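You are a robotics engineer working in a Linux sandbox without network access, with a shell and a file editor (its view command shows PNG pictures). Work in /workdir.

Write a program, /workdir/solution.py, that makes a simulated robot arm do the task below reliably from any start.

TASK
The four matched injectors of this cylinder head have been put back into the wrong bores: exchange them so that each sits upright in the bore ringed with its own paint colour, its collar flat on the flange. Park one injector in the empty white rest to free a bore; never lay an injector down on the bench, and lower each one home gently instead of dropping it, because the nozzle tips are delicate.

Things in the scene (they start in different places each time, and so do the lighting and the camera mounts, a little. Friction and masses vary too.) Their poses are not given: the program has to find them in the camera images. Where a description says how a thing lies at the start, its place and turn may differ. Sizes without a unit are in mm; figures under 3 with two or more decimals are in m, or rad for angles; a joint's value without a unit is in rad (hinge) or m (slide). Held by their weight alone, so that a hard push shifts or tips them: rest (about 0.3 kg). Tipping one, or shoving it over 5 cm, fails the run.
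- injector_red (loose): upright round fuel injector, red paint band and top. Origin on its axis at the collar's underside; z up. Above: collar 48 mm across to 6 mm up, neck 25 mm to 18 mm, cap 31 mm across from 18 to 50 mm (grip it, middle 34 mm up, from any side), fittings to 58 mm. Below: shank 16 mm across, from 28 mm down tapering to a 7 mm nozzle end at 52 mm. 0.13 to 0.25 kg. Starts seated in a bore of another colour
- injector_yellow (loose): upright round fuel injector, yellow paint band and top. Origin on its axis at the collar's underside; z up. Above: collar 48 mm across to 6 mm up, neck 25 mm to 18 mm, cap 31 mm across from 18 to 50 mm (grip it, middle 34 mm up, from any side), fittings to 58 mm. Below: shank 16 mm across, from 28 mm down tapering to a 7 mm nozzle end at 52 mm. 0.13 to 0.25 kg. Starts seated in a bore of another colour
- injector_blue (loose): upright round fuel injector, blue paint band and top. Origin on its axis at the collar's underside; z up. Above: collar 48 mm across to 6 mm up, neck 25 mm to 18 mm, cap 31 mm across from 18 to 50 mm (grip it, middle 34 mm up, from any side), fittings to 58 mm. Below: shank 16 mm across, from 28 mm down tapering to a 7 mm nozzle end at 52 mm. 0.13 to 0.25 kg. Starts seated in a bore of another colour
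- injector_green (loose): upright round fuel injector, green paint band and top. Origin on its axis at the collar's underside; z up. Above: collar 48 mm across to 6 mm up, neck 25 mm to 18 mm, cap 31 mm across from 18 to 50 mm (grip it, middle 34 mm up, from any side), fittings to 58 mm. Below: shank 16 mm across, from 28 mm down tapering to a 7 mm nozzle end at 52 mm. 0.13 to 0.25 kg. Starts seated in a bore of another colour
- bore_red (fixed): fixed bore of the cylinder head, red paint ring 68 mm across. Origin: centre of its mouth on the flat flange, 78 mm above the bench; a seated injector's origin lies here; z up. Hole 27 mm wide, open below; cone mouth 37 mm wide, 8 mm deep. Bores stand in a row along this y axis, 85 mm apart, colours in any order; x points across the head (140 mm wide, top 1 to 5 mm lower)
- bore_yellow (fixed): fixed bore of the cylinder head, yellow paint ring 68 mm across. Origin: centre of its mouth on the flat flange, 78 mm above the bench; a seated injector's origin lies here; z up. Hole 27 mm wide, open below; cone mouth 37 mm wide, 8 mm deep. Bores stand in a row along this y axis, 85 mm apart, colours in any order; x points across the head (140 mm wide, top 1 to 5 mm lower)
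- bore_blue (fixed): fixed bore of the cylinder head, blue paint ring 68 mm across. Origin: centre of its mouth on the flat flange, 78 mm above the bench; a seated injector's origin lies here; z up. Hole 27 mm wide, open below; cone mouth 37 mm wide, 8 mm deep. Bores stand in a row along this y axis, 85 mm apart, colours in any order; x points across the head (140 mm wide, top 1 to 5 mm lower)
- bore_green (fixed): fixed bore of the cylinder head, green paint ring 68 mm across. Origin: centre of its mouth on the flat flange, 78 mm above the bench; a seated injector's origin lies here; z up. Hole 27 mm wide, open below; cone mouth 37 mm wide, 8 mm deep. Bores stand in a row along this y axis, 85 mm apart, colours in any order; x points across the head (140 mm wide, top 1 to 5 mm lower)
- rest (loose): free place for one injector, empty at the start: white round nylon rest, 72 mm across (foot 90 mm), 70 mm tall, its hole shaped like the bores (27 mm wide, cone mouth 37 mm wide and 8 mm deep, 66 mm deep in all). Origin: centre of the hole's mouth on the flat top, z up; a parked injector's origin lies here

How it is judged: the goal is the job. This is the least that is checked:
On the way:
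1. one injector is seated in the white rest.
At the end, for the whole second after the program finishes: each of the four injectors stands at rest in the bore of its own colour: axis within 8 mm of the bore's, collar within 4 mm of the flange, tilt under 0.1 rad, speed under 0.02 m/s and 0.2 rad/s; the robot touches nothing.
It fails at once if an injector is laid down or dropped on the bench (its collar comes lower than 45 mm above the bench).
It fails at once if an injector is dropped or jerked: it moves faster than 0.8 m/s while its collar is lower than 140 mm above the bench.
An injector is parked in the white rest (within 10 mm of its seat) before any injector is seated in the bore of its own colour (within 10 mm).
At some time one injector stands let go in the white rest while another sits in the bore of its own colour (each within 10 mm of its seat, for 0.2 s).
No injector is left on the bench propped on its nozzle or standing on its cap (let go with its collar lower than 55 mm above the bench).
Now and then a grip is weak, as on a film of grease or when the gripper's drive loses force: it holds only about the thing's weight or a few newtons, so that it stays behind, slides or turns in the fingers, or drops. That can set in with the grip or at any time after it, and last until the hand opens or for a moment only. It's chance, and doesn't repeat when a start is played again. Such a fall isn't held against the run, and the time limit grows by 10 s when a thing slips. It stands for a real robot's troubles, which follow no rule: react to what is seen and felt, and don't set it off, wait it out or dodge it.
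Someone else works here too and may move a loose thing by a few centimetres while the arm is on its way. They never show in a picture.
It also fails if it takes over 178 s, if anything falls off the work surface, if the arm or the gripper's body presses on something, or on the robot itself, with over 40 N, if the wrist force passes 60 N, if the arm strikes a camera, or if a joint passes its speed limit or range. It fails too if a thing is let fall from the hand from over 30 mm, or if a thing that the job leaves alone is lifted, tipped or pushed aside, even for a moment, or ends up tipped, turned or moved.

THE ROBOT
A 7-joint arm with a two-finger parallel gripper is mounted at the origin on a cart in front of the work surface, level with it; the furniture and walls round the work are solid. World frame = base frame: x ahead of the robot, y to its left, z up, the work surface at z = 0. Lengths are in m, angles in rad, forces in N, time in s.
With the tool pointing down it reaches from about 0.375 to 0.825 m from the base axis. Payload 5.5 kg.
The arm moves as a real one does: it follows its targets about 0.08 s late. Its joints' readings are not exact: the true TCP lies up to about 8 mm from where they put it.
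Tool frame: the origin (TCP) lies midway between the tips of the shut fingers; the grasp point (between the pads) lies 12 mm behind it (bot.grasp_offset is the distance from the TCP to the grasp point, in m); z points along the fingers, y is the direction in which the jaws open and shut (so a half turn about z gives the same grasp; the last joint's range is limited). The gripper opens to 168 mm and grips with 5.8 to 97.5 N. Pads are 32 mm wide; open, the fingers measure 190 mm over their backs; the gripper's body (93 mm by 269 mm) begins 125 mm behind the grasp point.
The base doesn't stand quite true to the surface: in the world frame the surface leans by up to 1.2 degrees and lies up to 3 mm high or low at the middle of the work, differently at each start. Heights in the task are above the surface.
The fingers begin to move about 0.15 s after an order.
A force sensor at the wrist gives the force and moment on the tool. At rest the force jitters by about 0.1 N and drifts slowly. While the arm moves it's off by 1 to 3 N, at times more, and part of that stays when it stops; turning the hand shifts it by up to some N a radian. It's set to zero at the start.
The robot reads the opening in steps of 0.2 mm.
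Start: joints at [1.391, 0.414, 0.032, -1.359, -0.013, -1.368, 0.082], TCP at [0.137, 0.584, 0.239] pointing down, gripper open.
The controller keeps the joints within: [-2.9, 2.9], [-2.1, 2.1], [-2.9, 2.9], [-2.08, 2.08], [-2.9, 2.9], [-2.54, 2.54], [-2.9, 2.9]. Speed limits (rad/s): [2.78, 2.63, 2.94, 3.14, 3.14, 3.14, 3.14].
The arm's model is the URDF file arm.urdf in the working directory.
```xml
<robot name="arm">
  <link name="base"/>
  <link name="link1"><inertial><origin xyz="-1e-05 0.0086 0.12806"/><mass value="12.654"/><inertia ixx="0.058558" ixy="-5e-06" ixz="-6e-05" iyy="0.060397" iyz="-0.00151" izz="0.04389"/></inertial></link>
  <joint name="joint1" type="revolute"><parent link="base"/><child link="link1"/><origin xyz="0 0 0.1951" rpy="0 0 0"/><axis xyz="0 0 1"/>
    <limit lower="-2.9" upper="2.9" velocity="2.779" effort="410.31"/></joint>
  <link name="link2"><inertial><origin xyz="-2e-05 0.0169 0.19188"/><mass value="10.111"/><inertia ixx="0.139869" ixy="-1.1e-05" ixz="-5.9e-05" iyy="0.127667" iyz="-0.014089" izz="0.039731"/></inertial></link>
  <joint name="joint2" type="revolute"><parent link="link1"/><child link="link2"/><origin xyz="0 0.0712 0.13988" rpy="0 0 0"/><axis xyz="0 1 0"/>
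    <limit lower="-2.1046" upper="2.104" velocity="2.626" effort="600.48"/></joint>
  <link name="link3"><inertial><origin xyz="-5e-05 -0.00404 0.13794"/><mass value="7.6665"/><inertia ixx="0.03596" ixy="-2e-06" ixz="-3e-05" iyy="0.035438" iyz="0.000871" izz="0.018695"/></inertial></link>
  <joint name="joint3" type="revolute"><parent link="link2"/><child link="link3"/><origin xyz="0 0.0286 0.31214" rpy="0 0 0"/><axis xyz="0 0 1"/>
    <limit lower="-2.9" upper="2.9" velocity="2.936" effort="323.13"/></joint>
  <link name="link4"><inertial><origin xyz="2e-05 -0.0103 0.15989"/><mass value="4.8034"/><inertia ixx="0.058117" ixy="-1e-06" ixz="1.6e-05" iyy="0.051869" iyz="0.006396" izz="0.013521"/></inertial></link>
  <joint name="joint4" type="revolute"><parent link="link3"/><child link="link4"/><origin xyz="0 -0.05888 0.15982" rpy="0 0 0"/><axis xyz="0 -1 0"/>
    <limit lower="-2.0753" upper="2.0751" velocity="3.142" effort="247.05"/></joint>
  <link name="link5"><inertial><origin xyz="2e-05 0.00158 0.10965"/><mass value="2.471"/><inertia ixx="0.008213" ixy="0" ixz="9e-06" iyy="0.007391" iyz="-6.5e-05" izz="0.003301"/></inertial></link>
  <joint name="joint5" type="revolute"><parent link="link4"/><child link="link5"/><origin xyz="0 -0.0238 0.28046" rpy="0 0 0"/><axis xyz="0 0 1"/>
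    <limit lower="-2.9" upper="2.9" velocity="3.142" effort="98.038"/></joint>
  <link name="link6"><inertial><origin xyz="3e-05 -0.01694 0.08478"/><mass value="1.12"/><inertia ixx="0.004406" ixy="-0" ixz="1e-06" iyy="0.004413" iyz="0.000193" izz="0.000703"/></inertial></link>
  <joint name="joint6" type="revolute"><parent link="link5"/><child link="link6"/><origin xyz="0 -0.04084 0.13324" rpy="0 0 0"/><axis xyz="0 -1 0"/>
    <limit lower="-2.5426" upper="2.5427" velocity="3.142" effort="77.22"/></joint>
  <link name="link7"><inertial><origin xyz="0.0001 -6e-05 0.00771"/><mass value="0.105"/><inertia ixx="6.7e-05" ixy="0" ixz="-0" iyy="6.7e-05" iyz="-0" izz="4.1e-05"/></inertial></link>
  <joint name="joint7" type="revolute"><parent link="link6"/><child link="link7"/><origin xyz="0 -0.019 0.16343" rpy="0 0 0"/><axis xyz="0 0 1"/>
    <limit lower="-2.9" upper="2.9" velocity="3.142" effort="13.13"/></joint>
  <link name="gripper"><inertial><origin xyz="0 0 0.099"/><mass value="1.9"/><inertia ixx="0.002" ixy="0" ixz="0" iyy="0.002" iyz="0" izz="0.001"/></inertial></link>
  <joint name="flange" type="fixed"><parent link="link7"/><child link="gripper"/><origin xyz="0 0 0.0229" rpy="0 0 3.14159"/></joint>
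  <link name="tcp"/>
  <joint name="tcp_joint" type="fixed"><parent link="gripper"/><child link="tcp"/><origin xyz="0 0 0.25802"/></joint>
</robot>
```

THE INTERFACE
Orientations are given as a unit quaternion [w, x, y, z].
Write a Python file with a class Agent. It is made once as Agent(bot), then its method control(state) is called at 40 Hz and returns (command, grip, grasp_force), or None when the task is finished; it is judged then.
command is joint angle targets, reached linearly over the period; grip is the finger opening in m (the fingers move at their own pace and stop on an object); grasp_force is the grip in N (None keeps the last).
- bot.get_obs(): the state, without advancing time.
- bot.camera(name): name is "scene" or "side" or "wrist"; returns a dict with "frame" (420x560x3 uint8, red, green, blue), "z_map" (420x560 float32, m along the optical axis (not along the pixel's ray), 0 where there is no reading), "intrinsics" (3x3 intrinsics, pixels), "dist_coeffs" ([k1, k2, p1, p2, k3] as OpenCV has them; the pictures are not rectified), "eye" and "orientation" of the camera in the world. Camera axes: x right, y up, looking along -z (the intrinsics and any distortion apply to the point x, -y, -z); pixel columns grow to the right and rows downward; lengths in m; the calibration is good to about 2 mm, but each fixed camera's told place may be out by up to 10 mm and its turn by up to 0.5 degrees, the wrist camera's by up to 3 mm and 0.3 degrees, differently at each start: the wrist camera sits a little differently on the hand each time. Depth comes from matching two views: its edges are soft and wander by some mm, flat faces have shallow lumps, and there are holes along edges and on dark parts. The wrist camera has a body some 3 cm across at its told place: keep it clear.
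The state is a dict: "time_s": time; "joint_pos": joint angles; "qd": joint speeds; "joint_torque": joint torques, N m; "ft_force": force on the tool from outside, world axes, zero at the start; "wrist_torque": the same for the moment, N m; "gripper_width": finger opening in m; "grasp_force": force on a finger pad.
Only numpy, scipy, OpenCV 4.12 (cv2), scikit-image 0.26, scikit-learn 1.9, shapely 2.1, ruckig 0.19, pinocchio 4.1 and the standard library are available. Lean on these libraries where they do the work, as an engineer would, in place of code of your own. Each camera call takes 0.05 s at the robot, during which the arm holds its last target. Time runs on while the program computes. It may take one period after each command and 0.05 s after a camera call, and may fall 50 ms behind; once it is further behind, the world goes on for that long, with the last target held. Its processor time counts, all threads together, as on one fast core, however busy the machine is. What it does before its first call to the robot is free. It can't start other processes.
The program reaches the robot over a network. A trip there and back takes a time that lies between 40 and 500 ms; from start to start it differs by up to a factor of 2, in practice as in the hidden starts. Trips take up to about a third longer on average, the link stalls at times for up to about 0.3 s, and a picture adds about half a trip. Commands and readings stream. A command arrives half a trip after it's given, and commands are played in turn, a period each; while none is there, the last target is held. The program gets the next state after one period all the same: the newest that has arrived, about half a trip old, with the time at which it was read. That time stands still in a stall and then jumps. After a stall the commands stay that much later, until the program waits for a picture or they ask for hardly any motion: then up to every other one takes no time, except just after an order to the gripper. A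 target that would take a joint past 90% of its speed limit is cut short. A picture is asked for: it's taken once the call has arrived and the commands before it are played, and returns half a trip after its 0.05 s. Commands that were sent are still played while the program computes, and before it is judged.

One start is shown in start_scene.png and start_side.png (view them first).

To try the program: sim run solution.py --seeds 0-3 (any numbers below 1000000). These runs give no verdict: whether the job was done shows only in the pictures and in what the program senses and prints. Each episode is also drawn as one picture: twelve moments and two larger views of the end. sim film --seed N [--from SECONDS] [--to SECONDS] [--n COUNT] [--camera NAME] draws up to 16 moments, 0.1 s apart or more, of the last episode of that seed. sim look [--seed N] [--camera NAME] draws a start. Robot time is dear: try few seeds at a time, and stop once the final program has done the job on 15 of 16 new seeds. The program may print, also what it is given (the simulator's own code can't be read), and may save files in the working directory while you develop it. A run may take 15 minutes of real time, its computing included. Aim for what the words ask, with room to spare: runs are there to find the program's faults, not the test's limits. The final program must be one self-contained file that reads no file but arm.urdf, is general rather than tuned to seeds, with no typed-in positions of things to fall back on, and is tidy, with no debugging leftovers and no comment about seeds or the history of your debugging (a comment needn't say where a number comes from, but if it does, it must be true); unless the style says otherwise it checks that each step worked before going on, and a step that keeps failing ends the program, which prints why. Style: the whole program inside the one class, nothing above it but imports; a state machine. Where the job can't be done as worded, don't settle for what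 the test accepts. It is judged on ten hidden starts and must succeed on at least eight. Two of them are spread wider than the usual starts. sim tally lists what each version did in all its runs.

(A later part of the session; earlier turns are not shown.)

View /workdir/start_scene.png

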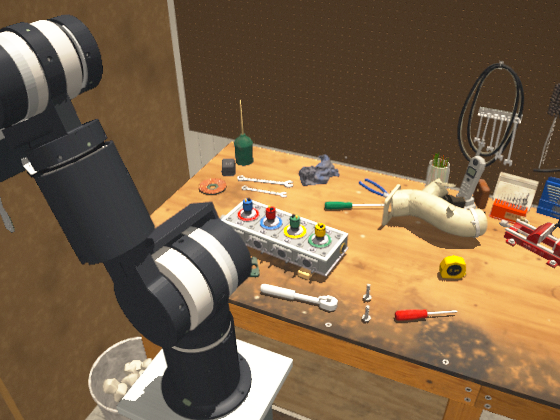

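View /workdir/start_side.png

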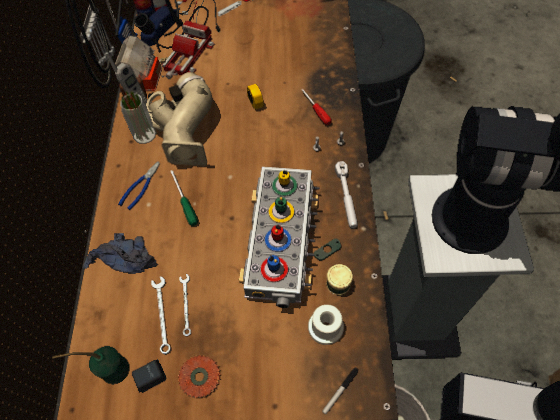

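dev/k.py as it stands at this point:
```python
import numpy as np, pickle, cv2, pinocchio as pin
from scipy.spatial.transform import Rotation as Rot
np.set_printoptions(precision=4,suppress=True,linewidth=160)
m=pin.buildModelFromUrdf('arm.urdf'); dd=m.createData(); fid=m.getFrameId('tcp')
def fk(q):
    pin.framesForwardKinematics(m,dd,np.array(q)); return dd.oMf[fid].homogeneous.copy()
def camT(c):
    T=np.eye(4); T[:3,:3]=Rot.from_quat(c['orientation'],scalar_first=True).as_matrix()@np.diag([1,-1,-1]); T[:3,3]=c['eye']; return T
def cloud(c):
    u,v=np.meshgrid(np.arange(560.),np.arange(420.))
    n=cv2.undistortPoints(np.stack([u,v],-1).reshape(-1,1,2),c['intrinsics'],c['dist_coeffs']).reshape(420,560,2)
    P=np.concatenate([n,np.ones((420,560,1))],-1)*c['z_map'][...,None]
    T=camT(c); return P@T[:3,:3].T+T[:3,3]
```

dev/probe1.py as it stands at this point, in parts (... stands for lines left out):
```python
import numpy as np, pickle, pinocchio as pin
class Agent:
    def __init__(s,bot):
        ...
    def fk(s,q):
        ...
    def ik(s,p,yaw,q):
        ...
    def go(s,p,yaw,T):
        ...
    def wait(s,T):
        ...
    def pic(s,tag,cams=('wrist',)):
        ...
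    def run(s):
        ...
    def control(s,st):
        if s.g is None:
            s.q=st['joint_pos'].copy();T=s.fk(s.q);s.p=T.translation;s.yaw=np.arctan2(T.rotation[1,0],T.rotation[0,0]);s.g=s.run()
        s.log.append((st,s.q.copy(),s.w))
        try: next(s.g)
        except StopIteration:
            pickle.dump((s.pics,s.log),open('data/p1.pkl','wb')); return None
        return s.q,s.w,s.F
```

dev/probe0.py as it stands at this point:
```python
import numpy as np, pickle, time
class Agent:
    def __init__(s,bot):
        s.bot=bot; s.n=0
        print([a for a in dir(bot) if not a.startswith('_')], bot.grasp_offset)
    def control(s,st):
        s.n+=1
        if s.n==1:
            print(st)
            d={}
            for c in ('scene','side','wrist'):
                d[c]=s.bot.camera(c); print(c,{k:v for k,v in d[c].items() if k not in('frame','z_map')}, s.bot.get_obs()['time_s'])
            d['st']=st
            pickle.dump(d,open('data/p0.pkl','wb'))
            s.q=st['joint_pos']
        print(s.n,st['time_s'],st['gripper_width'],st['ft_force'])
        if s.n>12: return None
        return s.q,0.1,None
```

```bash
cd /workdir; cat > solution.py <<'E'
import itertools
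from collections import Counter
from types import SimpleNamespace

import cv2
import numpy as np
import pinocchio as pin
import ruckig
from scipy import ndimage
from scipy.optimize import least_squares
from scipy.spatial.transform import Rotation
from skimage.feature import peak_local_max


class Agent:
    """Sorts four injectors into the bores of their colours, by way of the white rest.

    A state machine. Each state is a method that yields once per control period
    and returns the name of the next state:

        SURVEY -> MAP -> PLAN -> APPROACH -> GRIP -> CARRY -> ALIGN -> LOWER -> RELEASE
                          ^ |                                                      |
                          | +-> INSPECT -> DONE                                    |
                          +------------------------- VERIFY <----------------------+

    A grip that gives way leads to SLIPPED, and from there back to CARRY if the injector
    is still in the hand, or else to SEARCH and, if it is not in a seat, RETRIEVE.

    A seat is a bore (named by its colour) or the rest. A tool pose is
    [x, y, z, yaw, pitch, roll], with zero pitch and roll pointing straight down.
    An injector's pose is its origin and its axis.
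    """

    class Failure(Exception):
        """Ends the program; the message says why."""

    PERIOD = 0.025
    ATTEMPTS = 5
    REST = "rest"
    # Lowest hue, highest hue (degrees) and least saturation of each paint.
    PAINTS = {"red": (-20, 13, 0.45), "yellow": (36, 72, 0.5),
              "green": (78, 180, 0.22), "blue": (195, 255, 0.33)}

    # Sizes of the parts, m.
    FLANGE_HEIGHT, BORE_PITCH, RING_BAND = 0.078, 0.085, (0.026, 0.034)
    REST_HEIGHT, REST_BAND = 0.070, (0.017, 0.035)
    NOZZLE, CAP_BASE, CAP_MIDDLE, CAP_TOP, CAP_WIDTH, TOP = 0.052, 0.018, 0.034, 0.050, 0.031, 0.058
    # The injector's outline as (radius, height), from the top down.
    OUTLINE = np.array([(0, 50), (15.5, 50), (15.5, 18), (12.5, 18), (12.5, 6), (24, 6),
                        (24, 0), (8, 0), (8, -28), (3.5, -52), (0, -52)]) / 1000
    PAD_HALF_WIDTH = 0.016

    # Handling. The grip is light enough for a blocked injector to slide in the
    # fingers; one that has to be turned upright needs a firmer one.
    OPENING, NARROW_OPENING, WIDE_OPENING = 0.070, 0.052, 0.160
    GRIP_FORCE, FIRM_GRIP_FORCE = 18.0, 40.0
    TRAVEL_SPEED, CARRY_SPEED, INSERT_SPEED, CREEP_SPEED = 0.40, 0.30, 0.08, 0.006
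    ACCELERATION, JERK = 1.0, 6.0
    HOVER, NOZZLE_CLEARANCE, LOOKOUT_HEIGHT = 0.090, 0.035, 0.32
    BUMP_FORCE, TOUCH_FORCE = 8.0, 2.0

    def __init__(self, bot):
        self.bot = bot
        self.model = pin.buildModelFromUrdf("arm.urdf")
        self.data = self.model.createData()
        self.tcp = self.model.getFrameId("tcp")
        self.samples = self.sample_injector()
        self.rays = {}

        self.obs = None
        self.q = self.pose = None                   # as last commanded
        self.opening, self.force = self.WIDE_OPENING, self.GRIP_FORCE

        self.camera_in_tool = None                  # wrist camera's mount, as told
        self.camera_shift = np.zeros(3)             # its correction, tool axes
        self.bench = np.zeros(3)                    # z = bench . (x, y, 1)
        self.up = np.array([0.0, 0.0, 1.0])
        self.row_yaw = None
        self.scenery = None                         # points of the things that stay put
        self.seats = {}                             # seat -> centre of its mouth
        self.occupant = {}                          # seat -> injector colour or None

        self.colour = self.source = self.target = None
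        self.found = None                           # pose of the injector to be gripped
        self.held = None                            # its pose in the tool frame
        self.held_width = None
        self.last_seen = None
        self.setbacks = Counter()

        self.states = {
            "SURVEY": self.survey, "MAP": self.map_head, "PLAN": self.plan,
            "APPROACH": self.approach, "GRIP": self.grip, "CARRY": self.carry,
            "ALIGN": self.align, "LOWER": self.lower, "RELEASE": self.release,
            "VERIFY": self.verify, "SLIPPED": self.slipped, "SEARCH": self.search,
            "RETRIEVE": self.retrieve, "INSPECT": self.inspect,
        }
        self.state = "SURVEY"
        self.activity = self.survey()

    def control(self, state):
        self.obs = state
        if self.q is None:
            self.q = np.array(state["joint_pos"])
            tool = self.forward(self.q)
            self.pose = self.make_pose(tool.translation, tool.rotation)
        while self.state not in ("DONE", "FAILED"):
            try:
                next(self.activity)
                return self.q.copy(), self.opening, self.force
            except StopIteration as finished:
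                self.state = finished.value
                if self.state in self.states:
                    self.activity = self.states[self.state]()
            except self.Failure as why:
                self.report(f"giving up in {self.state}: {why}")
                self.state = "FAILED"
        return None

    def report(self, text):
        print(f"[{self.obs['time_s']:5.1f} s] {text}")

    def setback(self, what):
        """Count a failed step; one that keeps failing ends the program."""
        self.setbacks[what] += 1
        if self.setbacks[what] >= self.ATTEMPTS:
            raise self.Failure(f"{what} ({self.ATTEMPTS} times)")
        self.report(what)

    # ------------------------------------------------------------------ states

    def survey(self):
        """Calibrate the wrist camera and find the head and the rest from afar."""
        view = yield from self.look()
        self.calibrate(view)
        for camera in itertools.cycle(("side", "scene")):
            view = yield from self.look(camera)
            self.fit_bench(view)
            bores, rest = self.find_bores(view), self.find_rest(view)
            self.seats.update(bores or {})
            if rest is not None:
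                self.seats[self.REST] = rest
            if len(self.seats) == len(self.PAINTS) + 1:
                return "MAP"
            self.setback("the head and the rest are not both in sight")

    def map_head(self):
        """Measure the bores from above and read which injector is in which."""
        view = yield from self.view_head()
        self.fit_bench(view)
        bores = self.find_bores(view)
        self.seats.update(bores or {})
        self.occupant = {bore: self.cap_colour(view, bore) for bore in self.PAINTS}
        if bores is None or set(self.occupant.values()) != set(self.PAINTS):
            self.setback("cannot make out four bores and four injectors")
            return "MAP"
        self.report("bores hold " + ", ".join(f"{b}: {c}" for b, c in self.occupant.items()))
        self.occupant[self.REST] = None
        static = np.all([self.apart(view.points, p) > 0.05 for p in self.seats.values()], axis=0)
        self.scenery = view.points[static][::12]
        return "PLAN"

    def plan(self):
        """Fill a free bore with its own injector; if none is free, park one."""
        yield
        seat_of = {colour: seat for seat, colour in self.occupant.items() if colour}
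        wrong = [colour for colour in self.PAINTS if seat_of[colour] != colour]
        if not wrong:
            return "INSPECT"
        ready = [colour for colour in wrong if self.occupant[colour] is None]
        if ready:
            self.colour = self.target = ready[0]
        else:
            self.colour = min(wrong, key=lambda c: self.apart(self.seats[seat_of[c]], self.seats[self.REST]))
            self.target = self.REST
        self.source = seat_of[self.colour]
        self.report(f"{self.colour} injector: {self.source} -> {self.target}")
        return "APPROACH"

    def approach(self):
        """Hover over the injector, measure it and lower the open fingers round its cap."""
        self.opening = self.OPENING
        yield from self.travel(self.hover_pose(self.source))
        view = yield from self.look()
        before = self.seats[self.source]
        if not self.measure_seat(view, self.source):
            yield from self.relocate(self.source)
            return "APPROACH"
        if self.apart(before, self.seats[self.source]) > 0.015:
            self.setback(f"the {self.source} seat has moved")
            return "APPROACH"
        self.found = self.seated_injector(view, self.source, self.colour)
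        if self.found is None:
            self.setback(f"the {self.colour} injector is not in its seat")
            self.last_seen = self.seats[self.source]
            self.occupant[self.source] = None
            return "SEARCH"
        self.found.axis = self.up
        grasp = self.downward(self.found.origin + self.up * (self.CAP_MIDDLE - self.bot.grasp_offset))
        above = self.raised(grasp, self.pose[2] - grasp[2])
        if (yield from self.move([above, grasp], self.INSERT_SPEED, self.bump_guard())):
            self.setback("the fingers met something on the way to the cap")
            yield from self.move([above], self.INSERT_SPEED)
            return "APPROACH"
        self.force = self.GRIP_FORCE
        return "GRIP"

    def grip(self):
        """Close on the cap; go on only if the width and the force are right."""
        yield from self.hold(0.05)
        self.opening = 0.0
        yield from self.wait(lambda: self.obs["grasp_force"] > 0.8 * self.force
                             or self.obs["gripper_width"] < 0.5 * self.CAP_WIDTH, 2.0)
        yield from self.hold(0.1)
        self.held_width = self.obs["gripper_width"]
        if abs(self.held_width - self.CAP_WIDTH) > 0.003 or self.obs["grasp_force"] < 0.5 * self.force:
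            self.setback("no sound grip on the cap")
            yield from self.let_go()
            return "APPROACH" if self.source else "SEARCH"
        origin, rotation = self.pose[:3], self.rotation(self.pose)
        self.held = SimpleNamespace(origin=(self.found.origin - origin) @ rotation * [1, 0, 1],
                                    axis=self.found.axis @ rotation)
        if self.source:
            self.occupant[self.source] = None
        return "CARRY"

    def carry(self):
        """Lift clear of whatever lies on the way and stop just above the target."""
        goal = self.placing_pose(self.target, self.NOZZLE + self.NOZZLE_CLEARANCE)
        passed = [self.seats[seat][2] + (self.TOP if colour else 0.0)
                  for seat, colour in self.occupant.items()
                  if self.off_route(self.seats[seat], self.pose, goal) < 0.06]
        level = max(goal[2], self.pose[2], goal[2] - self.seats[self.target][2] + max(passed))
        if self.turn_to(goal) > 0.3:
            level = max(level, self.seats[self.target][2] + self.TOP + 0.13)
        route = [self.raised(self.pose, level - self.pose[2]), self.raised(goal, level - goal[2]), goal]
        if (yield from self.move(route, self.CARRY_SPEED, self.grip_changed)):
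            return "SLIPPED"
        return "ALIGN"

    def align(self):
        """Measure the seat and the injector in one picture and bring them into line."""
        view = yield from self.look()
        if self.grip_changed() or not self.measure_held(view):
            return "SLIPPED"
        if not self.measure_seat(view, self.target):
            yield from self.relocate(self.target)
            return "CARRY"
        goal = self.placing_pose(self.target, self.NOZZLE + self.NOZZLE_CLEARANCE)
        if self.apart(goal, self.pose) > 0.012 or self.turn_to(goal) > 0.1:
            self.setbacks["realigned"] += 1
            if self.setbacks["realigned"] > 2 * self.ATTEMPTS:
                raise self.Failure("the injector cannot be lined up with its seat")
            return "CARRY"
        return "LOWER"

    def lower(self):
        """Insert the shank, creep down until the collar is felt to land, and check by eye."""
        route = [self.placing_pose(self.target, h) for h in (self.NOZZLE + 0.015, 0.003)]
        bumped = self.bump_guard()
        stopped = yield from self.move(route, self.INSERT_SPEED, lambda: bumped() or self.grip_changed())
        if not stopped:
            yield from self.creep(0.010)
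        yield from self.ease_off()
        view = yield from self.look()
        if (self.measure_seat(view, self.target)
                and self.seated_injector(view, self.target, self.colour) is not None):
            return "RELEASE"
        if self.grip_changed():
            return "SLIPPED"
        self.setback(f"the {self.colour} injector did not go home")
        return "CARRY"

    def release(self):
        yield from self.let_go()
        return "VERIFY"

    def verify(self):
        """See that the injector stands in the seat by itself."""
        self.opening = self.OPENING
        yield from self.travel(self.hover_pose(self.target))
        view = yield from self.look()
        self.measure_seat(view, self.target)
        injector = self.seated_injector(view, self.target, self.colour)
        if injector is None:
            self.setback(f"the {self.colour} injector is not seated after release")
            self.last_seen = self.seats[self.target]
            return "SEARCH"
        self.occupant[self.target] = self.colour
        if self.target in (self.colour, self.REST):
            self.setbacks.clear()
        offset = 1000 * self.apart(injector.origin, self.seats[self.target])
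        self.report(f"{self.colour} injector seated in {self.target}, {offset:.1f} mm off centre")
        return "PLAN"

    def slipped(self):
        """Set down in the nearest free seat what is still held; look for what is not."""
        self.setback(f"the {self.colour} injector slipped")
        view = yield from self.look()
        if self.obs["gripper_width"] > 0.003 and self.measure_held(view):
            self.held_width = self.obs["gripper_width"]
            return "CARRY"
        yield from self.open_fingers(self.OPENING)
        return "SEARCH"

    def search(self):
        """Look for the injector from above, first where it was last known to be."""
        self.opening = self.WIDE_OPENING
        for shift in ((0, 0), (0, -0.2), (0, 0.2), (0.15, 0), (-0.15, 0)):
            yield from self.travel(self.lookout_pose(self.last_seen + [*shift, 0]))
            view = yield from self.look()
            self.measure_seat(view, self.REST)
            for seat, colour in self.occupant.items():
                if colour is None and self.seated_injector(view, seat, self.colour) is not None:
                    self.report(f"{self.colour} injector found in {seat}")
                    self.occupant[seat] = self.colour
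                    return "PLAN"
            self.found = self.find_injector(view, self.colour)
            if self.found is not None:
                self.found.surroundings = view.points[::3]
                self.last_seen = self.found.origin
                return "RETRIEVE"
        raise self.Failure(f"the {self.colour} injector is nowhere to be seen")

    def retrieve(self):
        """Take a fallen injector by its cap, with the hand slanted so that it can be stood up."""
        surroundings = self.found.surroundings
        yield from self.travel(self.lookout_pose(self.found.origin, self.found.origin[2] + 0.16))
        view = yield from self.look()
        closer = self.find_injector(view, self.colour)
        if closer is None or np.linalg.norm(closer.origin - self.found.origin) > 0.01:
            self.setback(f"the {self.colour} injector is not lying still")
            return "SEARCH"
        self.found, self.source = closer, None
        if self.occupant[self.colour] is None and self.occupant[self.REST] is not None:
            self.target = self.colour
        grasp = self.choose_grasp(np.vstack([surroundings, view.points[::3]]))
        tilt = np.degrees(self.angle(self.found.axis, self.up))
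        self.report(f"picking up the {self.colour} injector, tilted {tilt:.0f} degrees")
        self.opening, self.force = self.NARROW_OPENING, self.FIRM_GRIP_FORCE
        standoff = self.backed_off(grasp, 0.06)
        yield from self.travel(standoff)
        yield from self.settle()
        if (yield from self.move([grasp], 0.5 * self.INSERT_SPEED, self.bump_guard())):
            self.setback("the fingers met something on the way to the cap")
            yield from self.move([standoff], self.INSERT_SPEED)
            return "SEARCH"
        return "GRIP"

    def inspect(self):
        """Withdraw and check all four bores once more."""
        view = yield from self.view_head()
        self.seats.update(self.find_bores(view) or {})
        for colour in self.PAINTS:
            if self.seated_injector(view, colour, colour) is None:
                self.setback(f"the {colour} injector does not look seated")
                self.colour = self.target = colour
                self.occupant[colour] = None
                self.last_seen = self.seats[colour]
                return "SEARCH"
        self.report("all four injectors are seated in their own bores")
        return "DONE"

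    # ----------------------------------------------- actions shared by states

    def view_head(self):
        bores = np.array([self.seats[bore] for bore in self.PAINTS])
        centre = bores.mean(axis=0)
        row = np.linalg.svd(bores - centre)[2][0]
        if row @ self.rotation(self.pose)[:, 0] < 0:
            row = -row
        self.row_yaw = np.arctan2(row[1], row[0])
        self.opening = self.WIDE_OPENING
        yield from self.travel(self.lookout_pose(centre))
        return (yield from self.look())

    def relocate(self, seat):
        """Look for a seat from higher up after missing it from close by."""
        self.setback(f"cannot see the {seat} seat")
        yield from self.travel(self.raised(self.pose, max(0.0, self.LOOKOUT_HEIGHT - self.pose[2])))
        view = yield from self.look()
        if not self.measure_seat(view, seat) and seat == self.REST:
            rest = self.find_rest((yield from self.look("side")))
            if rest is not None:
                self.seats[seat] = rest

    def open_fingers(self, opening):
        self.opening = opening
        if not (yield from self.wait(lambda: self.obs["gripper_width"] > opening - 0.008, 4.0)):
            raise self.Failure("the fingers do not open")

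    def let_go(self):
        yield from self.open_fingers(self.NARROW_OPENING)
        yield from self.move([self.backed_off(self.pose, 0.065)], self.CARRY_SPEED)

    def grip_changed(self):
        """True once the cap has left the pads; until then, keeps track of where it is."""
        changed = abs(self.obs["gripper_width"] - self.held_width) > 0.003
        if not changed:
            self.last_seen = self.forward(self.obs["joint_pos"]).translation
        return changed

    def bump_guard(self):
        baseline = np.array(self.obs["ft_force"])
        return lambda: np.linalg.norm(self.obs["ft_force"] - baseline) > self.BUMP_FORCE

    def creep(self, depth):
        """Go down until something pushes back. The target never leads the reported
        position by over a millimetre, which bounds the force whatever the link's delay."""
        yield from self.settle()
        readings = []
        for _ in range(4):
            readings.append(self.obs["ft_force"][2])
            yield
        baseline, floor = np.mean(readings), self.pose[2] - depth
        lag = self.reported_height() - self.pose[2]
        for _ in range(int(6.0 / self.PERIOD)):
            if self.obs["ft_force"][2] - baseline > self.TOUCH_FORCE or self.pose[2] < floor:
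                return
            if self.reported_height() - lag - self.pose[2] < 0.001:
                self.command(self.raised(self.pose, -self.CREEP_SPEED * self.PERIOD))
            yield

    def ease_off(self):
        """Take back the part of a descent that the arm was kept from making."""
        excess = self.reported_height() - self.pose[2]
        if excess > 0:
            yield from self.move([self.raised(self.pose, excess)], self.INSERT_SPEED)

    # ------------------------------------------------------------------ motion

    def hold(self, seconds):
        for _ in range(round(seconds / self.PERIOD)):
            yield

    def wait(self, condition, timeout):
        deadline = self.obs["time_s"] + timeout
        while not condition():
            if self.obs["time_s"] > deadline:
                return False
            yield
        return True

    def settle(self):
        yield from self.wait(lambda: np.abs(self.obs["joint_pos"] - self.q).max() < 0.002
                             and np.abs(self.obs["qd"]).max() < 0.01, 1.5)

    def travel(self, goal):
        """Move to a pose by way of the higher of the two levels; higher still to turn far."""
        level = max(self.pose[2], goal[2])
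        if self.apart(self.pose, goal) > 0.02 or self.turn_to(goal) > 0.3:
            level = max(level, self.seats["red"][2] + self.HOVER)
        if self.turn_to(goal) > 0.6:
            level = max(level, self.seats["red"][2] + self.TOP + 0.08)
        route = [self.raised(self.pose, level - self.pose[2]), self.raised(goal, level - goal[2]), goal]
        yield from self.move(route, self.TRAVEL_SPEED)

    def move(self, waypoints, speed, guard=None):
        """Follow straight legs with rounded corners. Returns True if the guard stopped it."""
        pose_at, duration = self.trajectory(waypoints, speed)
        times = np.arange(0.0, duration + 0.2, 0.1)
        joints = self.joint_path([pose_at(t) for t in times])
        if joints is None:
            raise self.Failure(f"{np.round(waypoints[-1][:3], 3)} is out of reach")
        load = np.abs(np.diff(joints, axis=0) / 0.1 / self.model.velocityLimit).max()
        step = self.PERIOD / max(1.0, load / 0.6)
        t, pace, stopping = 0.0, 1.0, False
        while t < duration and pace > 0.0:
            stopping = stopping or (guard is not None and guard())
            if stopping:
                pace = max(0.0, pace - self.PERIOD * 2.0 * self.ACCELERATION / speed)
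            t += pace * step
            self.command(pose_at(t))
            yield
        return stopping

    def trajectory(self, waypoints, speed):
        """Overlapping jerk-limited legs: returns the pose as a function of time, and the duration."""
        first, legs, end, previous = self.pose, [], 0.0, 0.0
        for change in np.diff([first, *waypoints], axis=0):
            length = max(np.linalg.norm(change[:3]), 0.25 * np.linalg.norm(change[3:]))
            if length < 1e-5:
                continue
            request, profile = ruckig.InputParameter(1), ruckig.Trajectory(1)
            request.current_position, request.target_position = [0.0], [length]
            request.max_velocity, request.max_acceleration = [speed], [self.ACCELERATION]
            request.max_jerk = [self.JERK]
            ruckig.Ruckig(1).calculate(request, profile)
            start = end - 0.35 * min(previous, profile.duration)
            legs.append((start, profile, change / length))
            end, previous = start + profile.duration, profile.duration

        def pose_at(t):
            return first + sum(direction * leg.at_time(min(max(t - begin, 0.0), leg.duration))[0][0]
                               for begin, leg, direction in legs)
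        return pose_at, end

    def command(self, pose):
        self.pose, self.q = pose, self.inverse(pose, self.q)[0]

    def forward(self, q):
        pin.framesForwardKinematics(self.model, self.data, np.asarray(q))
        return self.data.oMf[self.tcp].copy()

    def inverse(self, pose, q):
        """Newton's method with the redundant third joint held. Returns joints and success."""
        rotation = self.rotation(pose)
        for _ in range(15):
            tool = self.forward(q)
            error = np.concatenate([pose[:3] - tool.translation, pin.log3(rotation @ tool.rotation.T)])
            if np.abs(error).max() < 1e-5:
                return q, True
            jacobian = pin.computeFrameJacobian(self.model, self.data, q, self.tcp, pin.LOCAL_WORLD_ALIGNED)
            jacobian[:, 2] = 0.0
            q = q + jacobian.T @ np.linalg.solve(jacobian @ jacobian.T + 1e-6 * np.eye(6), error)
        return q, False

    def joint_path(self, poses):
        """Joints along the poses, or None if they leave the range or straighten the wrist."""
        joints = [self.q]
        for pose in poses:
            q, solved = self.inverse(pose, joints[-1])
            if not solved or np.any(np.abs(q) > self.model.upperPositionLimit - 0.02) or abs(q[5]) < 0.2:
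                return None
            joints.append(q)
        return np.array(joints)

    def reachable(self, *poses):
        corners = [self.pose, *poses]
        steps = [pose for a, b in zip(corners, corners[1:]) for pose in np.linspace(a, b, 10)]
        return self.joint_path(steps) is not None

    def reported_height(self):
        return self.forward(self.obs["joint_pos"]).translation[2]

    # ------------------------------------------------------ poses and geometry

    @staticmethod
    def rotation(pose):
        return pin.rpy.rpyToMatrix(pose[5], pose[4], pose[3]) * [1, -1, -1]

    @staticmethod
    def make_pose(position, rotation):
        """The yaw is unwrapped about the arm's bearing, where the last joint is centred."""
        roll, pitch, yaw = pin.rpy.matrixToRpy(rotation * [1, -1, -1])
        bearing = np.arctan2(position[1], position[0])
        return np.array([*position, bearing + (yaw - bearing + np.pi) % (2 * np.pi) - np.pi, pitch, roll])

    @staticmethod
    def raised(pose, height):
        return pose + [0, 0, height, 0, 0, 0]

    def backed_off(self, pose, distance):
        return pose - [*(self.rotation(pose)[:, 2] * distance), 0, 0, 0]

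    @staticmethod
    def apart(a, b):
        return np.linalg.norm(a[..., :2] - b[..., :2], axis=-1)

    @staticmethod
    def angle(a, b):
        return np.arccos(np.clip(a @ b, -1.0, 1.0))

    @staticmethod
    def swing(a, b):
        """The least rotation that takes direction a to direction b."""
        return pin.Quaternion.FromTwoVectors(np.asarray(a, float), np.asarray(b, float)).matrix()

    def turn_to(self, pose):
        return np.linalg.norm(pose[3:] - self.pose[3:])

    def off_route(self, point, start, end):
        leg = end[:2] - start[:2]
        share = np.clip((point[:2] - start[:2]) @ leg / (leg @ leg + 1e-9), 0.0, 1.0)
        return self.apart(point, start[:2] + share * leg)

    def downward(self, position, turn=0.0):
        """Square to the bench, with the jaws across the row as far as the last joint allows."""
        bearing = np.arctan2(position[1], position[0])
        yaw = np.clip(self.row_yaw, bearing - 2.6, bearing + 2.6) + turn
        return self.make_pose(position, self.swing([0, 0, 1], self.up) @ self.rotation([0, 0, 0, yaw, 0, 0]))

    def hover_pose(self, seat):
        return self.downward(self.seats[seat] + self.HOVER * self.up)

    def lookout_pose(self, point, height=LOOKOUT_HEIGHT):
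        """A pose within easy reach from which the wrist camera looks down on the point."""
        place = point[:2] - 0.04 * np.array([np.cos(self.row_yaw), np.sin(self.row_yaw)])
        radius = np.linalg.norm(place)
        return self.downward(np.array([*(place * np.clip(radius, 0.42, 0.72) / radius), height]))

    def placing_pose(self, seat, height):
        """Tool pose that holds the injector upright with its collar this high over the seat."""
        slanted = self.angle(self.held.axis, [0, 0, -1]) > 0.3
        turns = np.radians([0, 180, 45, -45, 135, -135, 90, -90]) if slanted else [0.0]
        poses = []
        for turn in turns:
            rotation = self.rotation(self.downward(self.seats[seat], turn))
            rotation = self.swing(rotation @ self.held.axis, self.up) @ rotation
            poses.append(self.make_pose(self.seats[seat] - rotation @ self.held.origin, rotation))
        if slanted:
            caps = [self.seats[s] + [x, y, self.TOP] for s, colour in self.occupant.items() if colour
                    for x, y in itertools.product((-0.014, 0.014), repeat=2)]
            obstacles = np.vstack([self.scenery, *caps])
            poses = (pose for pose in sorted(poses, key=self.turn_to)
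                     if self.clearance(pose, obstacles) > 0.006
                     and self.reachable(self.raised(self.pose, max(0.0, 0.27 - self.pose[2])),
                                        self.raised(pose, 0.16), pose, self.backed_off(pose, 0.065)))
        for pose in poses:
            return pose + [*(height * self.up), 0, 0, 0]
        raise self.Failure(f"no room to stand the injector up in {seat}")

    def choose_grasp(self, points):
        """The least slanted grasp of the fallen injector that keeps the hand clear."""
        origin, axis = self.found.origin, self.found.axis
        cap = origin + self.CAP_MIDDLE * axis
        points = points[self.apart(points, cap) < 0.35]
        points = points[np.unique(np.round(points / 0.005), axis=0, return_index=True)[1]]
        points = points[self.surface_distance(points, origin, axis) > 0.004]
        points = points[np.linalg.norm(points - origin - self.CAP_TOP * axis, axis=1) > 0.018]
        level = np.cross(axis, self.up)
        level /= np.linalg.norm(level)
        options = []
        for slant, roll, side, lift in itertools.product(
                np.radians([0, 20, 35, 45, 55, 65]), np.radians([0, 20, -20, 40, -40, 90]), (1, -1), (0, 0.004, 0.008)):
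            jaw = Rotation.from_rotvec(roll * axis).apply(level)
            across = np.cross(jaw, axis)
            fingers = -np.cos(slant) * axis - np.sin(slant) * across
            lean = self.angle(fingers, -self.up)
            if lean > 1.15 or (lift and slant < 0.5):
                continue
            rotation = np.column_stack([np.cross(side * jaw, fingers), side * jaw, fingers])
            pose = self.make_pose(cap + lift * across + self.bot.grasp_offset * fingers, rotation)
            options.append((lean ** 2 + 1.5 * slant ** 2 + 20 * lift + 0.05 * self.turn_to(pose), pose))
        options.sort(key=lambda option: option[0])
        for margin in (0.005, 0.002):
            for _, pose in options:
                standoff = self.backed_off(pose, 0.06)
                if (self.clearance(pose, points) > margin and self.clearance(standoff, points) > margin
                        and self.reachable(self.raised(standoff, 0.15), standoff, pose,
                                           self.raised(pose, 0.28 - pose[2]))):
                    return pose
        raise self.Failure(f"no room to grip the fallen {self.colour} injector")

    def clearance(self, pose, points):
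        """Least distance from the points to boxes round the part-open hand and its camera."""
        local = (points - pose[:3]) @ self.rotation(pose)
        gap, pad = self.NARROW_OPENING / 2, self.PAD_HALF_WIDTH
        camera = self.camera_in_tool.translation
        boxes = [((-0.055, -0.142, -0.26), (0.055, 0.142, -0.125)), ((-0.07, -0.07, -0.5), (0.07, 0.07, -0.26)),
                 (camera - 0.03, camera + 0.03)]
        for low, high, thickness in ((-0.05, 0.0, 0.011), (-0.125, -0.05, 0.018)):
            boxes += [((-pad, gap, low), (pad, gap + thickness, high)),
                      ((-pad, -gap - thickness, low), (pad, -gap, high))]
        return min(np.linalg.norm(local - np.clip(local, low, high), axis=1).min() for low, high in boxes)

    # -------------------------------------------------------------- perception

    def look(self, camera="wrist"):
        """Take a picture with the arm at rest: world points and their paint, without the hand."""
        yield from self.hold(0.2)
        shot = self.bot.camera(camera)
        self.obs = self.bot.get_obs()
        return self.make_view(camera, shot)

    def make_view(self, camera, shot):
        depth = shot["z_map"]
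        if camera not in self.rays:
            pixels = np.indices(depth.shape)[::-1].reshape(2, -1).T.astype(np.float32)
            flat = cv2.undistortPoints(pixels[:, None], shot["intrinsics"], shot["dist_coeffs"])
            self.rays[camera] = np.dstack([flat.reshape(*depth.shape, 2), np.ones_like(depth)])
        turn = Rotation.from_quat(np.roll(shot["orientation"], -1)).as_matrix() * [1, -1, -1]
        view = SimpleNamespace(shot=shot, eye=pin.SE3(turn, np.array(shot["eye"])), close=camera == "wrist")

        kernel = np.ones((3, 3), np.uint8)
        spread = cv2.dilate(depth, kernel) - cv2.erode(np.where(depth > 0, depth, np.float32(9)), kernel)
        valid = (depth > 0) & (spread < 0.03 * depth)
        points = self.rays[camera][valid] * depth[valid][:, None]
        pixels = np.flatnonzero(valid)
        if view.close:
            if self.camera_in_tool is None:
                self.camera_in_tool = self.forward(self.obs["joint_pos"]).inverse() * view.eye
            view.tool = view.eye * self.camera_in_tool.inverse()
            view.eye.translation = view.eye.translation + view.tool.rotation @ self.camera_shift
            local = points @ self.camera_in_tool.rotation.T + self.camera_in_tool.translation + self.camera_shift
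            outside = np.abs(local[:, 1]) - self.obs["gripper_width"] / 2
            finger = (np.abs(local[:, 0]) < 0.021) & (local[:, 2] < 0.005) & (np.abs(outside - 0.011) < 0.013)
            view.local = local
            keep = ~finger & (local[:, 2] > -0.11)
            points, pixels = points[keep], pixels[keep]
        view.points, view.pixels = points @ turn.T + view.eye.translation, pixels

        hue, saturation, value = cv2.split(cv2.cvtColor(shot["frame"] / np.float32(255), cv2.COLOR_RGB2HSV))
        hue[hue > 300] -= 360
        view.paint_image = {colour: (hue > low) & (hue < high) & (saturation > least) & (value > 0.08)
                            for colour, (low, high, least) in self.PAINTS.items()}
        view.paint = {colour: image.ravel()[pixels] for colour, image in view.paint_image.items()}
        return view

    def calibrate(self, view):
        """Correct the wrist camera's told place by where it sees the open fingers."""
        x, y, z = view.local.T
        gap = self.obs["gripper_width"] / 2
        finger = (z > -0.045) & (z < -0.012) & (np.abs(x) < 0.025) & (np.abs(np.abs(y) - gap) < 0.012)
        faces = [y[finger & (np.abs(x) < 0.009) & (side * y > 0)] for side in (1, -1)]
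        if min(map(len, faces)) < 30:
            raise self.Failure("the wrist camera does not see the fingers")
        self.camera_shift = np.array([self.PAD_HALF_WIDTH - np.percentile(x[finger], 98),
                                      -(np.median(faces[0]) + np.median(faces[1])) / 2, 0.0])

    def height(self, points):
        return points[..., 2] - points[..., :2] @ self.bench[:2] - self.bench[2]

    @staticmethod
    def in_workspace(points):
        return (points[:, 0] > 0.2) & (np.hypot(points[:, 0], points[:, 1]) < 0.9)

    def fit_bench(self, view):
        points = view.points[self.in_workspace(view.points)][::10]
        for band in (0.04, 0.015, 0.008, 0.004):
            flat = points[np.abs(self.height(points)) < band]
            self.bench = np.linalg.lstsq(np.c_[flat[:, :2], np.ones(len(flat))], flat[:, 2], rcond=None)[0]
        normal = np.array([-self.bench[0], -self.bench[1], 1.0])
        self.up = normal / np.linalg.norm(normal)

    @staticmethod
    def ring_peaks(points, bands):
        """Best centres, with scores, for points that fill or avoid (inner, outer, weight) bands."""
        if len(points) < 20:
            return []
        cell, reach = 0.004, 14
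        corner = points[:, :2].min(axis=0) - reach * cell
        index = np.round((points[:, :2] - corner) / cell).astype(int)
        grid = np.zeros(index.max(axis=0) + reach, np.float32)
        grid[tuple(index.T)] = 1.0
        radius = cell * np.hypot(*np.mgrid[-reach:reach + 1, -reach:reach + 1])
        masks = [((radius >= inner) & (radius <= outer), weight) for inner, outer, weight in bands]
        kernel = sum(weight * mask / mask.sum() for mask, weight in masks)
        score = cv2.filter2D(grid, -1, kernel, borderType=cv2.BORDER_CONSTANT)
        peaks = peak_local_max(score, min_distance=6, threshold_abs=0.1, num_peaks=3, exclude_border=False)
        return [(corner + cell * peak, score[tuple(peak)]) for peak in peaks]

    def fit_ring(self, points, centre, band):
        """Centre of the flat ring of known radii on which the points near a guess lie."""
        points = points[np.abs(self.apart(points, centre) - np.mean(band)) < np.ptp(band) / 2 + 0.007]
        if len(points) < 25:
            return None

        def stray(c):
            radius = self.apart(points, c)
            return radius - np.clip(radius, band[0] + 0.001, band[1] - 0.001)
        centre = least_squares(stray, centre[:2], loss="soft_l1", f_scale=0.001, x_scale=0.001, gtol=None).x
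        return np.array([*centre, self.bench @ [*centre, 1.0] + np.median(self.height(points))])

    def ring_points(self, view, bore):
        painted = view.points[view.paint[bore]]
        level = np.abs(self.height(painted) - self.FLANGE_HEIGHT) < (0.008 if view.close else 0.015)
        return painted[level & self.in_workspace(painted)]

    def find_bores(self, view):
        """The four paint rings that stand in an evenly spaced row."""
        points = {bore: self.ring_points(view, bore) for bore in self.PAINTS}
        peaks = [self.ring_peaks(p, [(*self.RING_BAND, 1.0), (0.0, 0.018, -1.0)]) for p in points.values()]
        expected = self.BORE_PITCH * np.array([1, 1, 1, 2, 2, 3])
        for choice in sorted(itertools.product(*peaks), key=lambda c: -sum(score for _, score in c)):
            gaps = sorted(self.apart(a, b) for (a, _), (b, _) in itertools.combinations(choice, 2))
            if np.abs(gaps - expected).max() < 0.015:
                bores = {bore: self.fit_ring(points[bore], centre, self.RING_BAND)
                         for bore, (centre, _) in zip(self.PAINTS, choice)}
                if all(centre is not None for centre in bores.values()):
                    return bores
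        return None

    def find_rest(self, view, near=None):
        """A free-standing flat ring at the rest's height, with a hole or an injector in its middle."""
        level = np.abs(self.height(view.points) - self.REST_HEIGHT) < (0.006 if view.close else 0.009)
        points = view.points[level]
        points = points[self.in_workspace(points) if near is None else self.apart(points, near) < 0.16]
        for bore in set(self.PAINTS) & set(self.seats):
            points = points[self.apart(points, self.seats[bore]) > 0.06]
        bands = [(0.023, 0.033, 1.0), (0.0, 0.010, -0.6), (0.042, 0.050, -1.5)]
        for centre, score in self.ring_peaks(points, bands):
            if score > 0.25:
                return self.fit_ring(points, centre, self.REST_BAND)
        return None

    def measure_seat(self, view, seat):
        if seat == self.REST:
            centre = self.find_rest(view, self.seats[seat])
        else:
            centre = self.fit_ring(self.ring_points(view, seat), self.seats[seat], self.RING_BAND)
        if centre is not None:
            self.seats[seat] = centre
        return centre is not None

    def cap_colour(self, view, seat):
        top = self.seats[seat] + self.CAP_TOP * self.up
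        cap = np.linalg.norm(view.points - top, axis=1) < 0.02
        count, colour = max((np.count_nonzero(paint[cap]), colour) for colour, paint in view.paint.items())
        return colour if count > 25 else None

    def seated_injector(self, view, seat, colour):
        """Pose of that injector if it stands in the seat with its collar down, else None."""
        injector = self.fit_injector(view, colour, self.seats[seat], self.up)
        if injector is None:
            return None
        offset = injector.origin - self.seats[seat]
        seated = (np.hypot(*offset[:2]) < 0.0075 and abs(offset[2]) < 0.003
                  and self.angle(injector.axis, self.up) < 0.08)
        return injector if seated else None

    def measure_held(self, view):
        """Update the injector's pose in the hand; False if it is not between the fingers."""
        position, rotation = view.tool.translation, view.tool.rotation
        injector = self.fit_injector(view, self.colour, position + rotation @ self.held.origin,
                                     rotation @ self.held.axis)
        if injector is None:
            injector = self.find_injector(view, self.colour, near=position)
        if injector is None:
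            return False
        self.held = SimpleNamespace(origin=(injector.origin - position) @ rotation, axis=injector.axis @ rotation)
        return True

    def find_injector(self, view, colour, near=None):
        """Pose of an injector that lies any way up: tries its shape on every patch of its paint."""
        height = self.height(view.points)
        wanted = view.paint[colour] & (height > 0.006) & self.in_workspace(view.points)
        wanted &= (self.apart(view.points, self.seats[colour]) > 0.04) | (height > self.FLANGE_HEIGHT + 0.005)
        if near is not None:
            wanted &= np.linalg.norm(view.points - near, axis=1) < 0.045
        mask = np.zeros(view.shot["z_map"].shape, bool)
        mask.flat[view.pixels[wanted]] = True
        labels = ndimage.label(ndimage.binary_dilation(mask, iterations=2))[0].flat[view.pixels[wanted]]
        rank = np.arange(200)
        z, bearing = 1 - (2 * rank + 1) / len(rank), rank * np.pi * (3 - np.sqrt(5))
        axes = np.c_[np.sqrt(1 - z * z) * np.cos(bearing), np.sqrt(1 - z * z) * np.sin(bearing), z]
        fits = []
        for label in np.flatnonzero(np.bincount(labels) >= 30):
            patch = view.points[wanted][labels == label]
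            centre = patch.mean(axis=0)
            if np.percentile(np.linalg.norm(patch - centre, axis=1), 90) > 0.028:
                continue
            sight = centre - view.eye.translation
            cap = centre + 0.012 * sight / np.linalg.norm(sight)
            guesses = sorted(axes, key=lambda a: -self.agreement(view, colour, cap - self.CAP_MIDDLE * a, a, 0.007)[0])
            fits += [self.fit_injector(view, colour, cap - self.CAP_MIDDLE * a, a) for a in guesses[:4]]
        return max(filter(None, fits), key=lambda fit: fit.score, default=None)

    def fit_injector(self, view, colour, origin, axis):
        """Refine a guess of an injector's pose; None unless the picture bears the result out."""
        nearby = view.points[np.linalg.norm(view.points - origin, axis=1) < 0.085]
        for gate in (0.008, 0.004):
            along = (nearby - origin) @ axis
            radius = np.linalg.norm(nearby - origin - np.outer(along, axis), axis=1)
            fittings = (along > self.CAP_TOP + gate / 2) & (radius < 0.014)
            flange = (along < 0.003) & (radius > 0.014) & (axis @ self.up > 0.9)
            points = nearby[(self.surface_distance(nearby, origin, axis) < gate) & ~fittings & ~flange]
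            if len(points) < 60:
                return None
            points, frame = points[::len(points) // 500 + 1], self.swing([0, 0, 1], axis)

            def unpack(v):
                direction = frame @ [v[3], v[4], 0.03]
                return origin + v[:3], direction / np.linalg.norm(direction)
            origin, axis = unpack(least_squares(
                lambda v: self.surface_distance(points, *unpack(v)), np.zeros(5),
                loss="cauchy", f_scale=0.001, x_scale=0.003, gtol=None, ftol=1e-3, max_nfev=25).x)
        score, conflict = self.agreement(view, colour, origin, axis, 0.003)
        if score < 0.2 or conflict > 0.12:
            return None
        return SimpleNamespace(origin=origin, axis=axis, score=score)

    def surface_distance(self, points, origin, axis):
        offset = points - origin
        along = offset @ axis
        radius = np.sqrt(np.maximum(np.einsum("ij,ij->i", offset, offset) - along ** 2, 0.0))
        (r0, z0), (dr, dz) = self.OUTLINE[:-1].T, np.diff(self.OUTLINE, axis=0).T
        r, z = radius[:, None] - r0, along[:, None] - z0
        share = np.clip((r * dr + z * dz) / (dr ** 2 + dz ** 2), 0.0, 1.0)
        return np.hypot(r - share * dr, z - share * dz).min(axis=1)

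    def sample_injector(self):
        """Points about 4 mm apart on the injector's surface, with their outward normals."""
        rows = []
        for a, b in zip(self.OUTLINE, self.OUTLINE[1:]):
            length = np.linalg.norm(b - a)
            (dr, dz), rings = (b - a) / length, round(length / 0.004)
            for share in (np.arange(rings) + 0.5) / rings:
                r, z = a + share * (b - a)
                for t in np.linspace(0, 2 * np.pi, round(2 * np.pi * r / 0.004), endpoint=False):
                    rows.append([r * np.cos(t), r * np.sin(t), z, -dz * np.cos(t), -dz * np.sin(t), dr])
        return np.array(rows)

    def agreement(self, view, colour, origin, axis, tolerance):
        """Compare an injector at this pose with the picture. Returns a score, and the share
        of its facing surface that is contradicted: seen through, or wrongly painted."""
        frame = view.eye.rotation.T @ self.swing([0, 0, 1], axis)
        points = self.samples[:, :3] @ frame.T + view.eye.actInv(origin)
        facing = np.einsum("ij,ij->i", self.samples[:, 3:] @ frame.T, points) < -0.35 * points[:, 2]
        points, along = points[facing], self.samples[facing, 2]
        pixels = cv2.projectPoints(points, np.zeros(3), np.zeros(3), view.shot["intrinsics"],
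                                   view.shot["dist_coeffs"])[0][:, 0]
        depth = view.shot["z_map"]
        column, row = np.clip(np.round(pixels), 0, np.array(depth.shape[::-1]) - 1).astype(int).T
        behind = depth[row, column] - points[:, 2]
        painted, on_cap = view.paint_image[colour][row, column], along > self.CAP_BASE
        near = np.abs(behind) < tolerance
        conflict = np.mean((behind > 2 * tolerance) | (near & painted & (along < 0.01)))
        cap_share = np.mean(near & on_cap & painted)
        return min(cap_share + np.mean(near & ~on_cap & ~painted), 4 * cap_share) - conflict, conflict
E
cat > dev/off.py <<'E'
import sys,time; sys.path[:0]=['.','dev']
from k import *
import solution
from types import SimpleNamespace as NS
pics,log=pickle.load(open('data/p1.pkl','rb')); d=pickle.load(open('data/p0.pkl','rb'))
A=solution.Agent(NS(grasp_offset=.0115)); A.obs=d['st']
v=A.make_view('wrist',d['wrist']); A.calibrate(v); print(A.camera_shift)
for n in('scene','side'):
  v=A.make_view(n,d[n]); A.fit_bench(v); b=A.find_bores(v); A.seats.update(b or {}); r=A.find_rest(v); print(n,A.bench,b,r)
A.seats['rest']=r
oa=A.agreement; op=A.ring_peaks
def rp(p,b):
  r=op(p,b); print('   peaks',r); return r
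A.ring_peaks=rp
A.find_rest(v)
for tag,n,c,st,q in sorted(pics,key=lambda p:p[0]!='high'):
  if n!='wrist': continue
  A.obs=st;t=time.process_time(); v=A.make_view(n,c); print(tag,time.process_time()-t)
  if tag=='high': A.fit_bench(v); A.seats.update(A.find_bores(v)); print(A.bench,A.seats,[A.cap_colour(v,b) for b in A.PAINTS], [A.fit_injector(v,A.cap_colour(v,b),A.seats[b],A.up) for b in A.PAINTS])
  print('  rest',A.find_rest(v,A.seats['rest']),' ring',A.fit_ring(A.ring_points(v,'green'),A.seats['green'],A.RING_BAND))
  t=time.process_time();print('  fit',A.fit_injector(v,'yellow',A.seats['green'],A.up),time.process_time()-t)
  t=time.process_time();print('  find',A.find_injector(v,'yellow'),time.process_time()-t)
E
OMP_NUM_THREADS=1 python3 dev/off.py
```

```text
[0.0009 0.0003 0.    ]
scene [-0.0126  0.0054  0.0071] {'red': array([ 0.6452, -0.0714,  0.0748]), 'yellow': array([0.6043, 0.0936, 0.0786]), 'green': array([0.5858, 0.1766, 0.0793]), 'blue': array([0.6252, 0.0109, 0.0771])} [ 0.7866 -0.2725  0.0673]
side [-0.0188 -0.0021  0.0081] {'red': array([ 0.6359, -0.0782,  0.0773]), 'yellow': array([0.5987, 0.086 , 0.0746]), 'green': array([0.5803, 0.1685, 0.0745]), 'blue': array([0.6171, 0.0021, 0.0722])} [0.3822 0.3234 0.0682]
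   peaks [(array([0.3824, 0.322 ]), np.float32(0.95000005)), (array([0.6104, 0.206 ]), np.float32(0.2809524)), (array([ 0.7064, -0.018 ]), np.float32(0.2702381))]
high 0.031958076
   peaks [(array([ 0.6303, -0.0745]), np.float32(0.78409094)), (array([ 0.5783, -0.0665]), np.float32(0.2159091)), (array([ 0.6223, -0.0225]), np.float32(0.20454545))]
   peaks [(array([0.5952, 0.0882]), np.float32(1.0)), (array([0.5432, 0.0682]), np.float32(0.2159091)), (array([0.5432, 0.1122]), np.float32(0.2159091))]
   peaks [(array([0.5732, 0.171 ]), np.float32(0.9886364)), (array([0.5372, 0.211 ]), np.float32(0.2159091)), (array([0.5892, 0.227 ]), np.float32(0.20454545))]
   peaks [(array([0.6153, 0.0059]), np.float32(0.92045456)), (array([0.5593, 0.0259]), np.float32(0.19318183)), (array([0.6313, 0.0619]), np.float32(0.19318183))]
[-0.0293 -0.0039  0.0141] {'red': array([ 0.6326, -0.0753,  0.0735]), 'yellow': array([0.5941, 0.09  , 0.0742]), 'green': array([0.5748, 0.1727, 0.0745]), 'blue': array([0.6133, 0.0073, 0.0738]), 'rest': array([0.3822, 0.3234, 0.0682])} ['blue', 'green', 'yellow', 'red'] [namespace(origin=array([ 0.6317, -0.0748,  0.0736]), axis=array([0.0189, 0.0019, 0.9998]), score=np.float64(0.4638554216867471)), namespace(origin=array([0.5953, 0.0893, 0.0742]), axis=array([0.053 , 0.0347, 0.998 ]), score=np.float64(0.37777777777777777)), namespace(origin=array([0.5746, 0.1733, 0.0745]), axis=array([ 0.0339, -0.0027,  0.9994]), score=np.float64(0.44444444444444436)), namespace(origin=array([0.6137, 0.0065, 0.0739]), axis=array([0.0395, 0.0358, 0.9986]), score=np.float64(0.4296296296296296))]
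   peaks [(array([0.3803, 0.3193]), np.float32(0.3416667)), (array([0.3883, 0.2753]), np.float32(0.28928572))]
  rest [0.3808 0.3202 0.0712]  ring [0.5748 0.1727 0.0745]
  fit namespace(origin=array([0.5746, 0.1733, 0.0745]), axis=array([ 0.0339, -0.0027,  0.9994]), score=np.float64(0.44444444444444436)) 0.023086442000000096
  find namespace(origin=array([0.5746, 0.1738, 0.0746]), axis=array([ 0.0107, -0.0007,  0.9999]), score=np.float64(0.4444444444444445)) 0.686852526
a 0.031386238000000066
   peaks [(array([0.3792, 0.3237]), np.float32(0.99166673))]
  rest [0.3799 0.3224 0.0696]  ring [0.5772 0.1712 0.0747]
  fit namespace(origin=array([0.5779, 0.1716, 0.0746]), axis=array([ 0.0183, -0.0022,  0.9998]), score=np.float64(0.2608695652173913)) 0.026089320000000082
  find namespace(origin=array([0.5777, 0.1714, 0.0746]), axis=array([ 0.0141, -0.0112,  0.9998]), score=np.float64(0.26666666666666666)) 0.35115074300000026
rest 0.029035980000000183
   peaks [(array([0.3784, 0.3229]), np.float32(1.0))]
  rest [0.38   0.3216 0.069 ]  ring None
  fit None 0.005778123000000246
  find None 0.19699340399999965
h200 0.026971988000000113
   peaks [(array([0.3794, 0.3236]), np.float32(1.0))]
  rest [0.3813 0.3211 0.0699]  ring [0.5764 0.1716 0.0739]
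  fit namespace(origin=array([0.5768, 0.1715, 0.0736]), axis=array([0.0383, 0.0181, 0.9991]), score=np.float64(0.437037037037037)) 0.03801689099999983
  find namespace(origin=array([0.5758, 0.1707, 0.0737]), axis=array([0.0148, 0.0099, 0.9998]), score=np.float64(0.5037037037037037)) 0.39734000300000005
h150 0.027835579
   peaks [(array([0.3826, 0.3188]), np.float32(0.9833334))]
  rest [0.3816 0.3212 0.0697]  ring [0.5767 0.1716 0.0737]
  fit namespace(origin=array([0.5769, 0.1708, 0.0737]), axis=array([0.0136, 0.0145, 0.9998]), score=np.float64(0.4444444444444445)) 0.036943357999999815
  find namespace(origin=array([0.5776, 0.1708, 0.0738]), axis=array([0.0053, 0.022 , 0.9997]), score=np.float64(0.48148148148148157)) 0.6929383540000003
h100 0.024472154999999773
   peaks [(array([0.3826, 0.3193]), np.float32(0.6333334)), (array([0.3506, 0.2873]), np.float32(0.18214287)), (array([0.4266, 0.3073]), np.float32(0.1654762))]
  rest [0.3817 0.3215 0.0696]  ring [0.5769 0.1718 0.0737]
  fit namespace(origin=array([0.5769, 0.1713, 0.0734]), axis=array([0.0196, 0.016 , 0.9997]), score=np.float64(0.4962962962962963)) 0.03480309899999989
  find namespace(origin=array([0.5769, 0.1713, 0.0734]), axis=array([0.0196, 0.016 , 0.9997]), score=np.float64(0.4962962962962963)) 0.21134194200000023
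grip 0.025653104999999954
   peaks [(array([0.3809, 0.3191]), np.float32(0.62500006)), (array([0.3529, 0.2871]), np.float32(0.20119049)), (array([0.4209, 0.2951]), np.float32(0.13333334))]
  rest [0.3818 0.3217 0.0696]  ring [0.5767 0.1718 0.0736]
  fit namespace(origin=array([0.5794, 0.1718, 0.0735]), axis=array([0.0281, 0.0222, 0.9994]), score=np.float64(0.37037037037037035)) 0.042029036999999825
  find namespace(origin=array([0.5792, 0.1719, 0.0735]), axis=array([0.0299, 0.0188, 0.9994]), score=np.float64(0.37777777777777777)) 0.23073152300000022
lift 0.027573097000000324
   peaks [(array([0.3827, 0.3197]), np.float32(1.0))]
  rest [0.3813 0.3213 0.0698]  ring [0.5765 0.1715 0.0739]
  fit None 0.009543922999999843
  find namespace(origin=array([0.58  , 0.1718, 0.1536]), axis=array([0.0069, 0.0175, 0.9998]), score=np.float64(0.34814814814814815)) 0.5640206509999999
overrest 0.026985314999999233
   peaks [(array([0.3782, 0.3239]), np.float32(0.82500005)), (array([0.3342, 0.3119]), np.float32(0.14404763)), (array([0.4262, 0.3279]), np.float32(0.12976192))]
  rest [0.38   0.3213 0.069 ]  ring None
  fit None 0.005301443000000461
  find namespace(origin=array([0.3839, 0.2965, 0.1537]), axis=array([0.0242, 0.0225, 0.9995]), score=np.float64(0.4074074074074074)) 0.17593438900000002
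press 0.027143903999999885
   peaks [(array([0.3834, 0.3193]), np.float32(0.6333334)), (array([0.3554, 0.2833]), np.float32(0.19285716)), (array([0.4274, 0.3073]), np.float32(0.14880954))]
  rest [0.3818 0.3216 0.0696]  ring [0.5768 0.1718 0.0736]
  fit namespace(origin=array([0.5805, 0.1714, 0.0735]), axis=array([0.0213, 0.0223, 0.9995]), score=np.float64(0.3925925925925926)) 0.036441019999999824
  find namespace(origin=array([0.5805, 0.1715, 0.0734]), axis=array([0.0261, 0.0245, 0.9994]), score=np.float64(0.42222222222222217)) 0.42987142099999964
shut 0.02823132099999981
   peaks [(array([0.3785, 0.3234]), np.float32(1.0))]
  rest [0.381  0.3212 0.0699]  ring [0.5767 0.1718 0.0739]
  fit namespace(origin=array([0.58  , 0.1716, 0.0735]), axis=array([0.0171, 0.0087, 0.9998]), score=np.float64(0.45925925925925926)) 0.03587633300000004
  find namespace(origin=array([0.5804, 0.1717, 0.0735]), axis=array([0.0207, 0.0086, 0.9997]), score=np.float64(0.4444444444444444)) 0.3702794730000001
```

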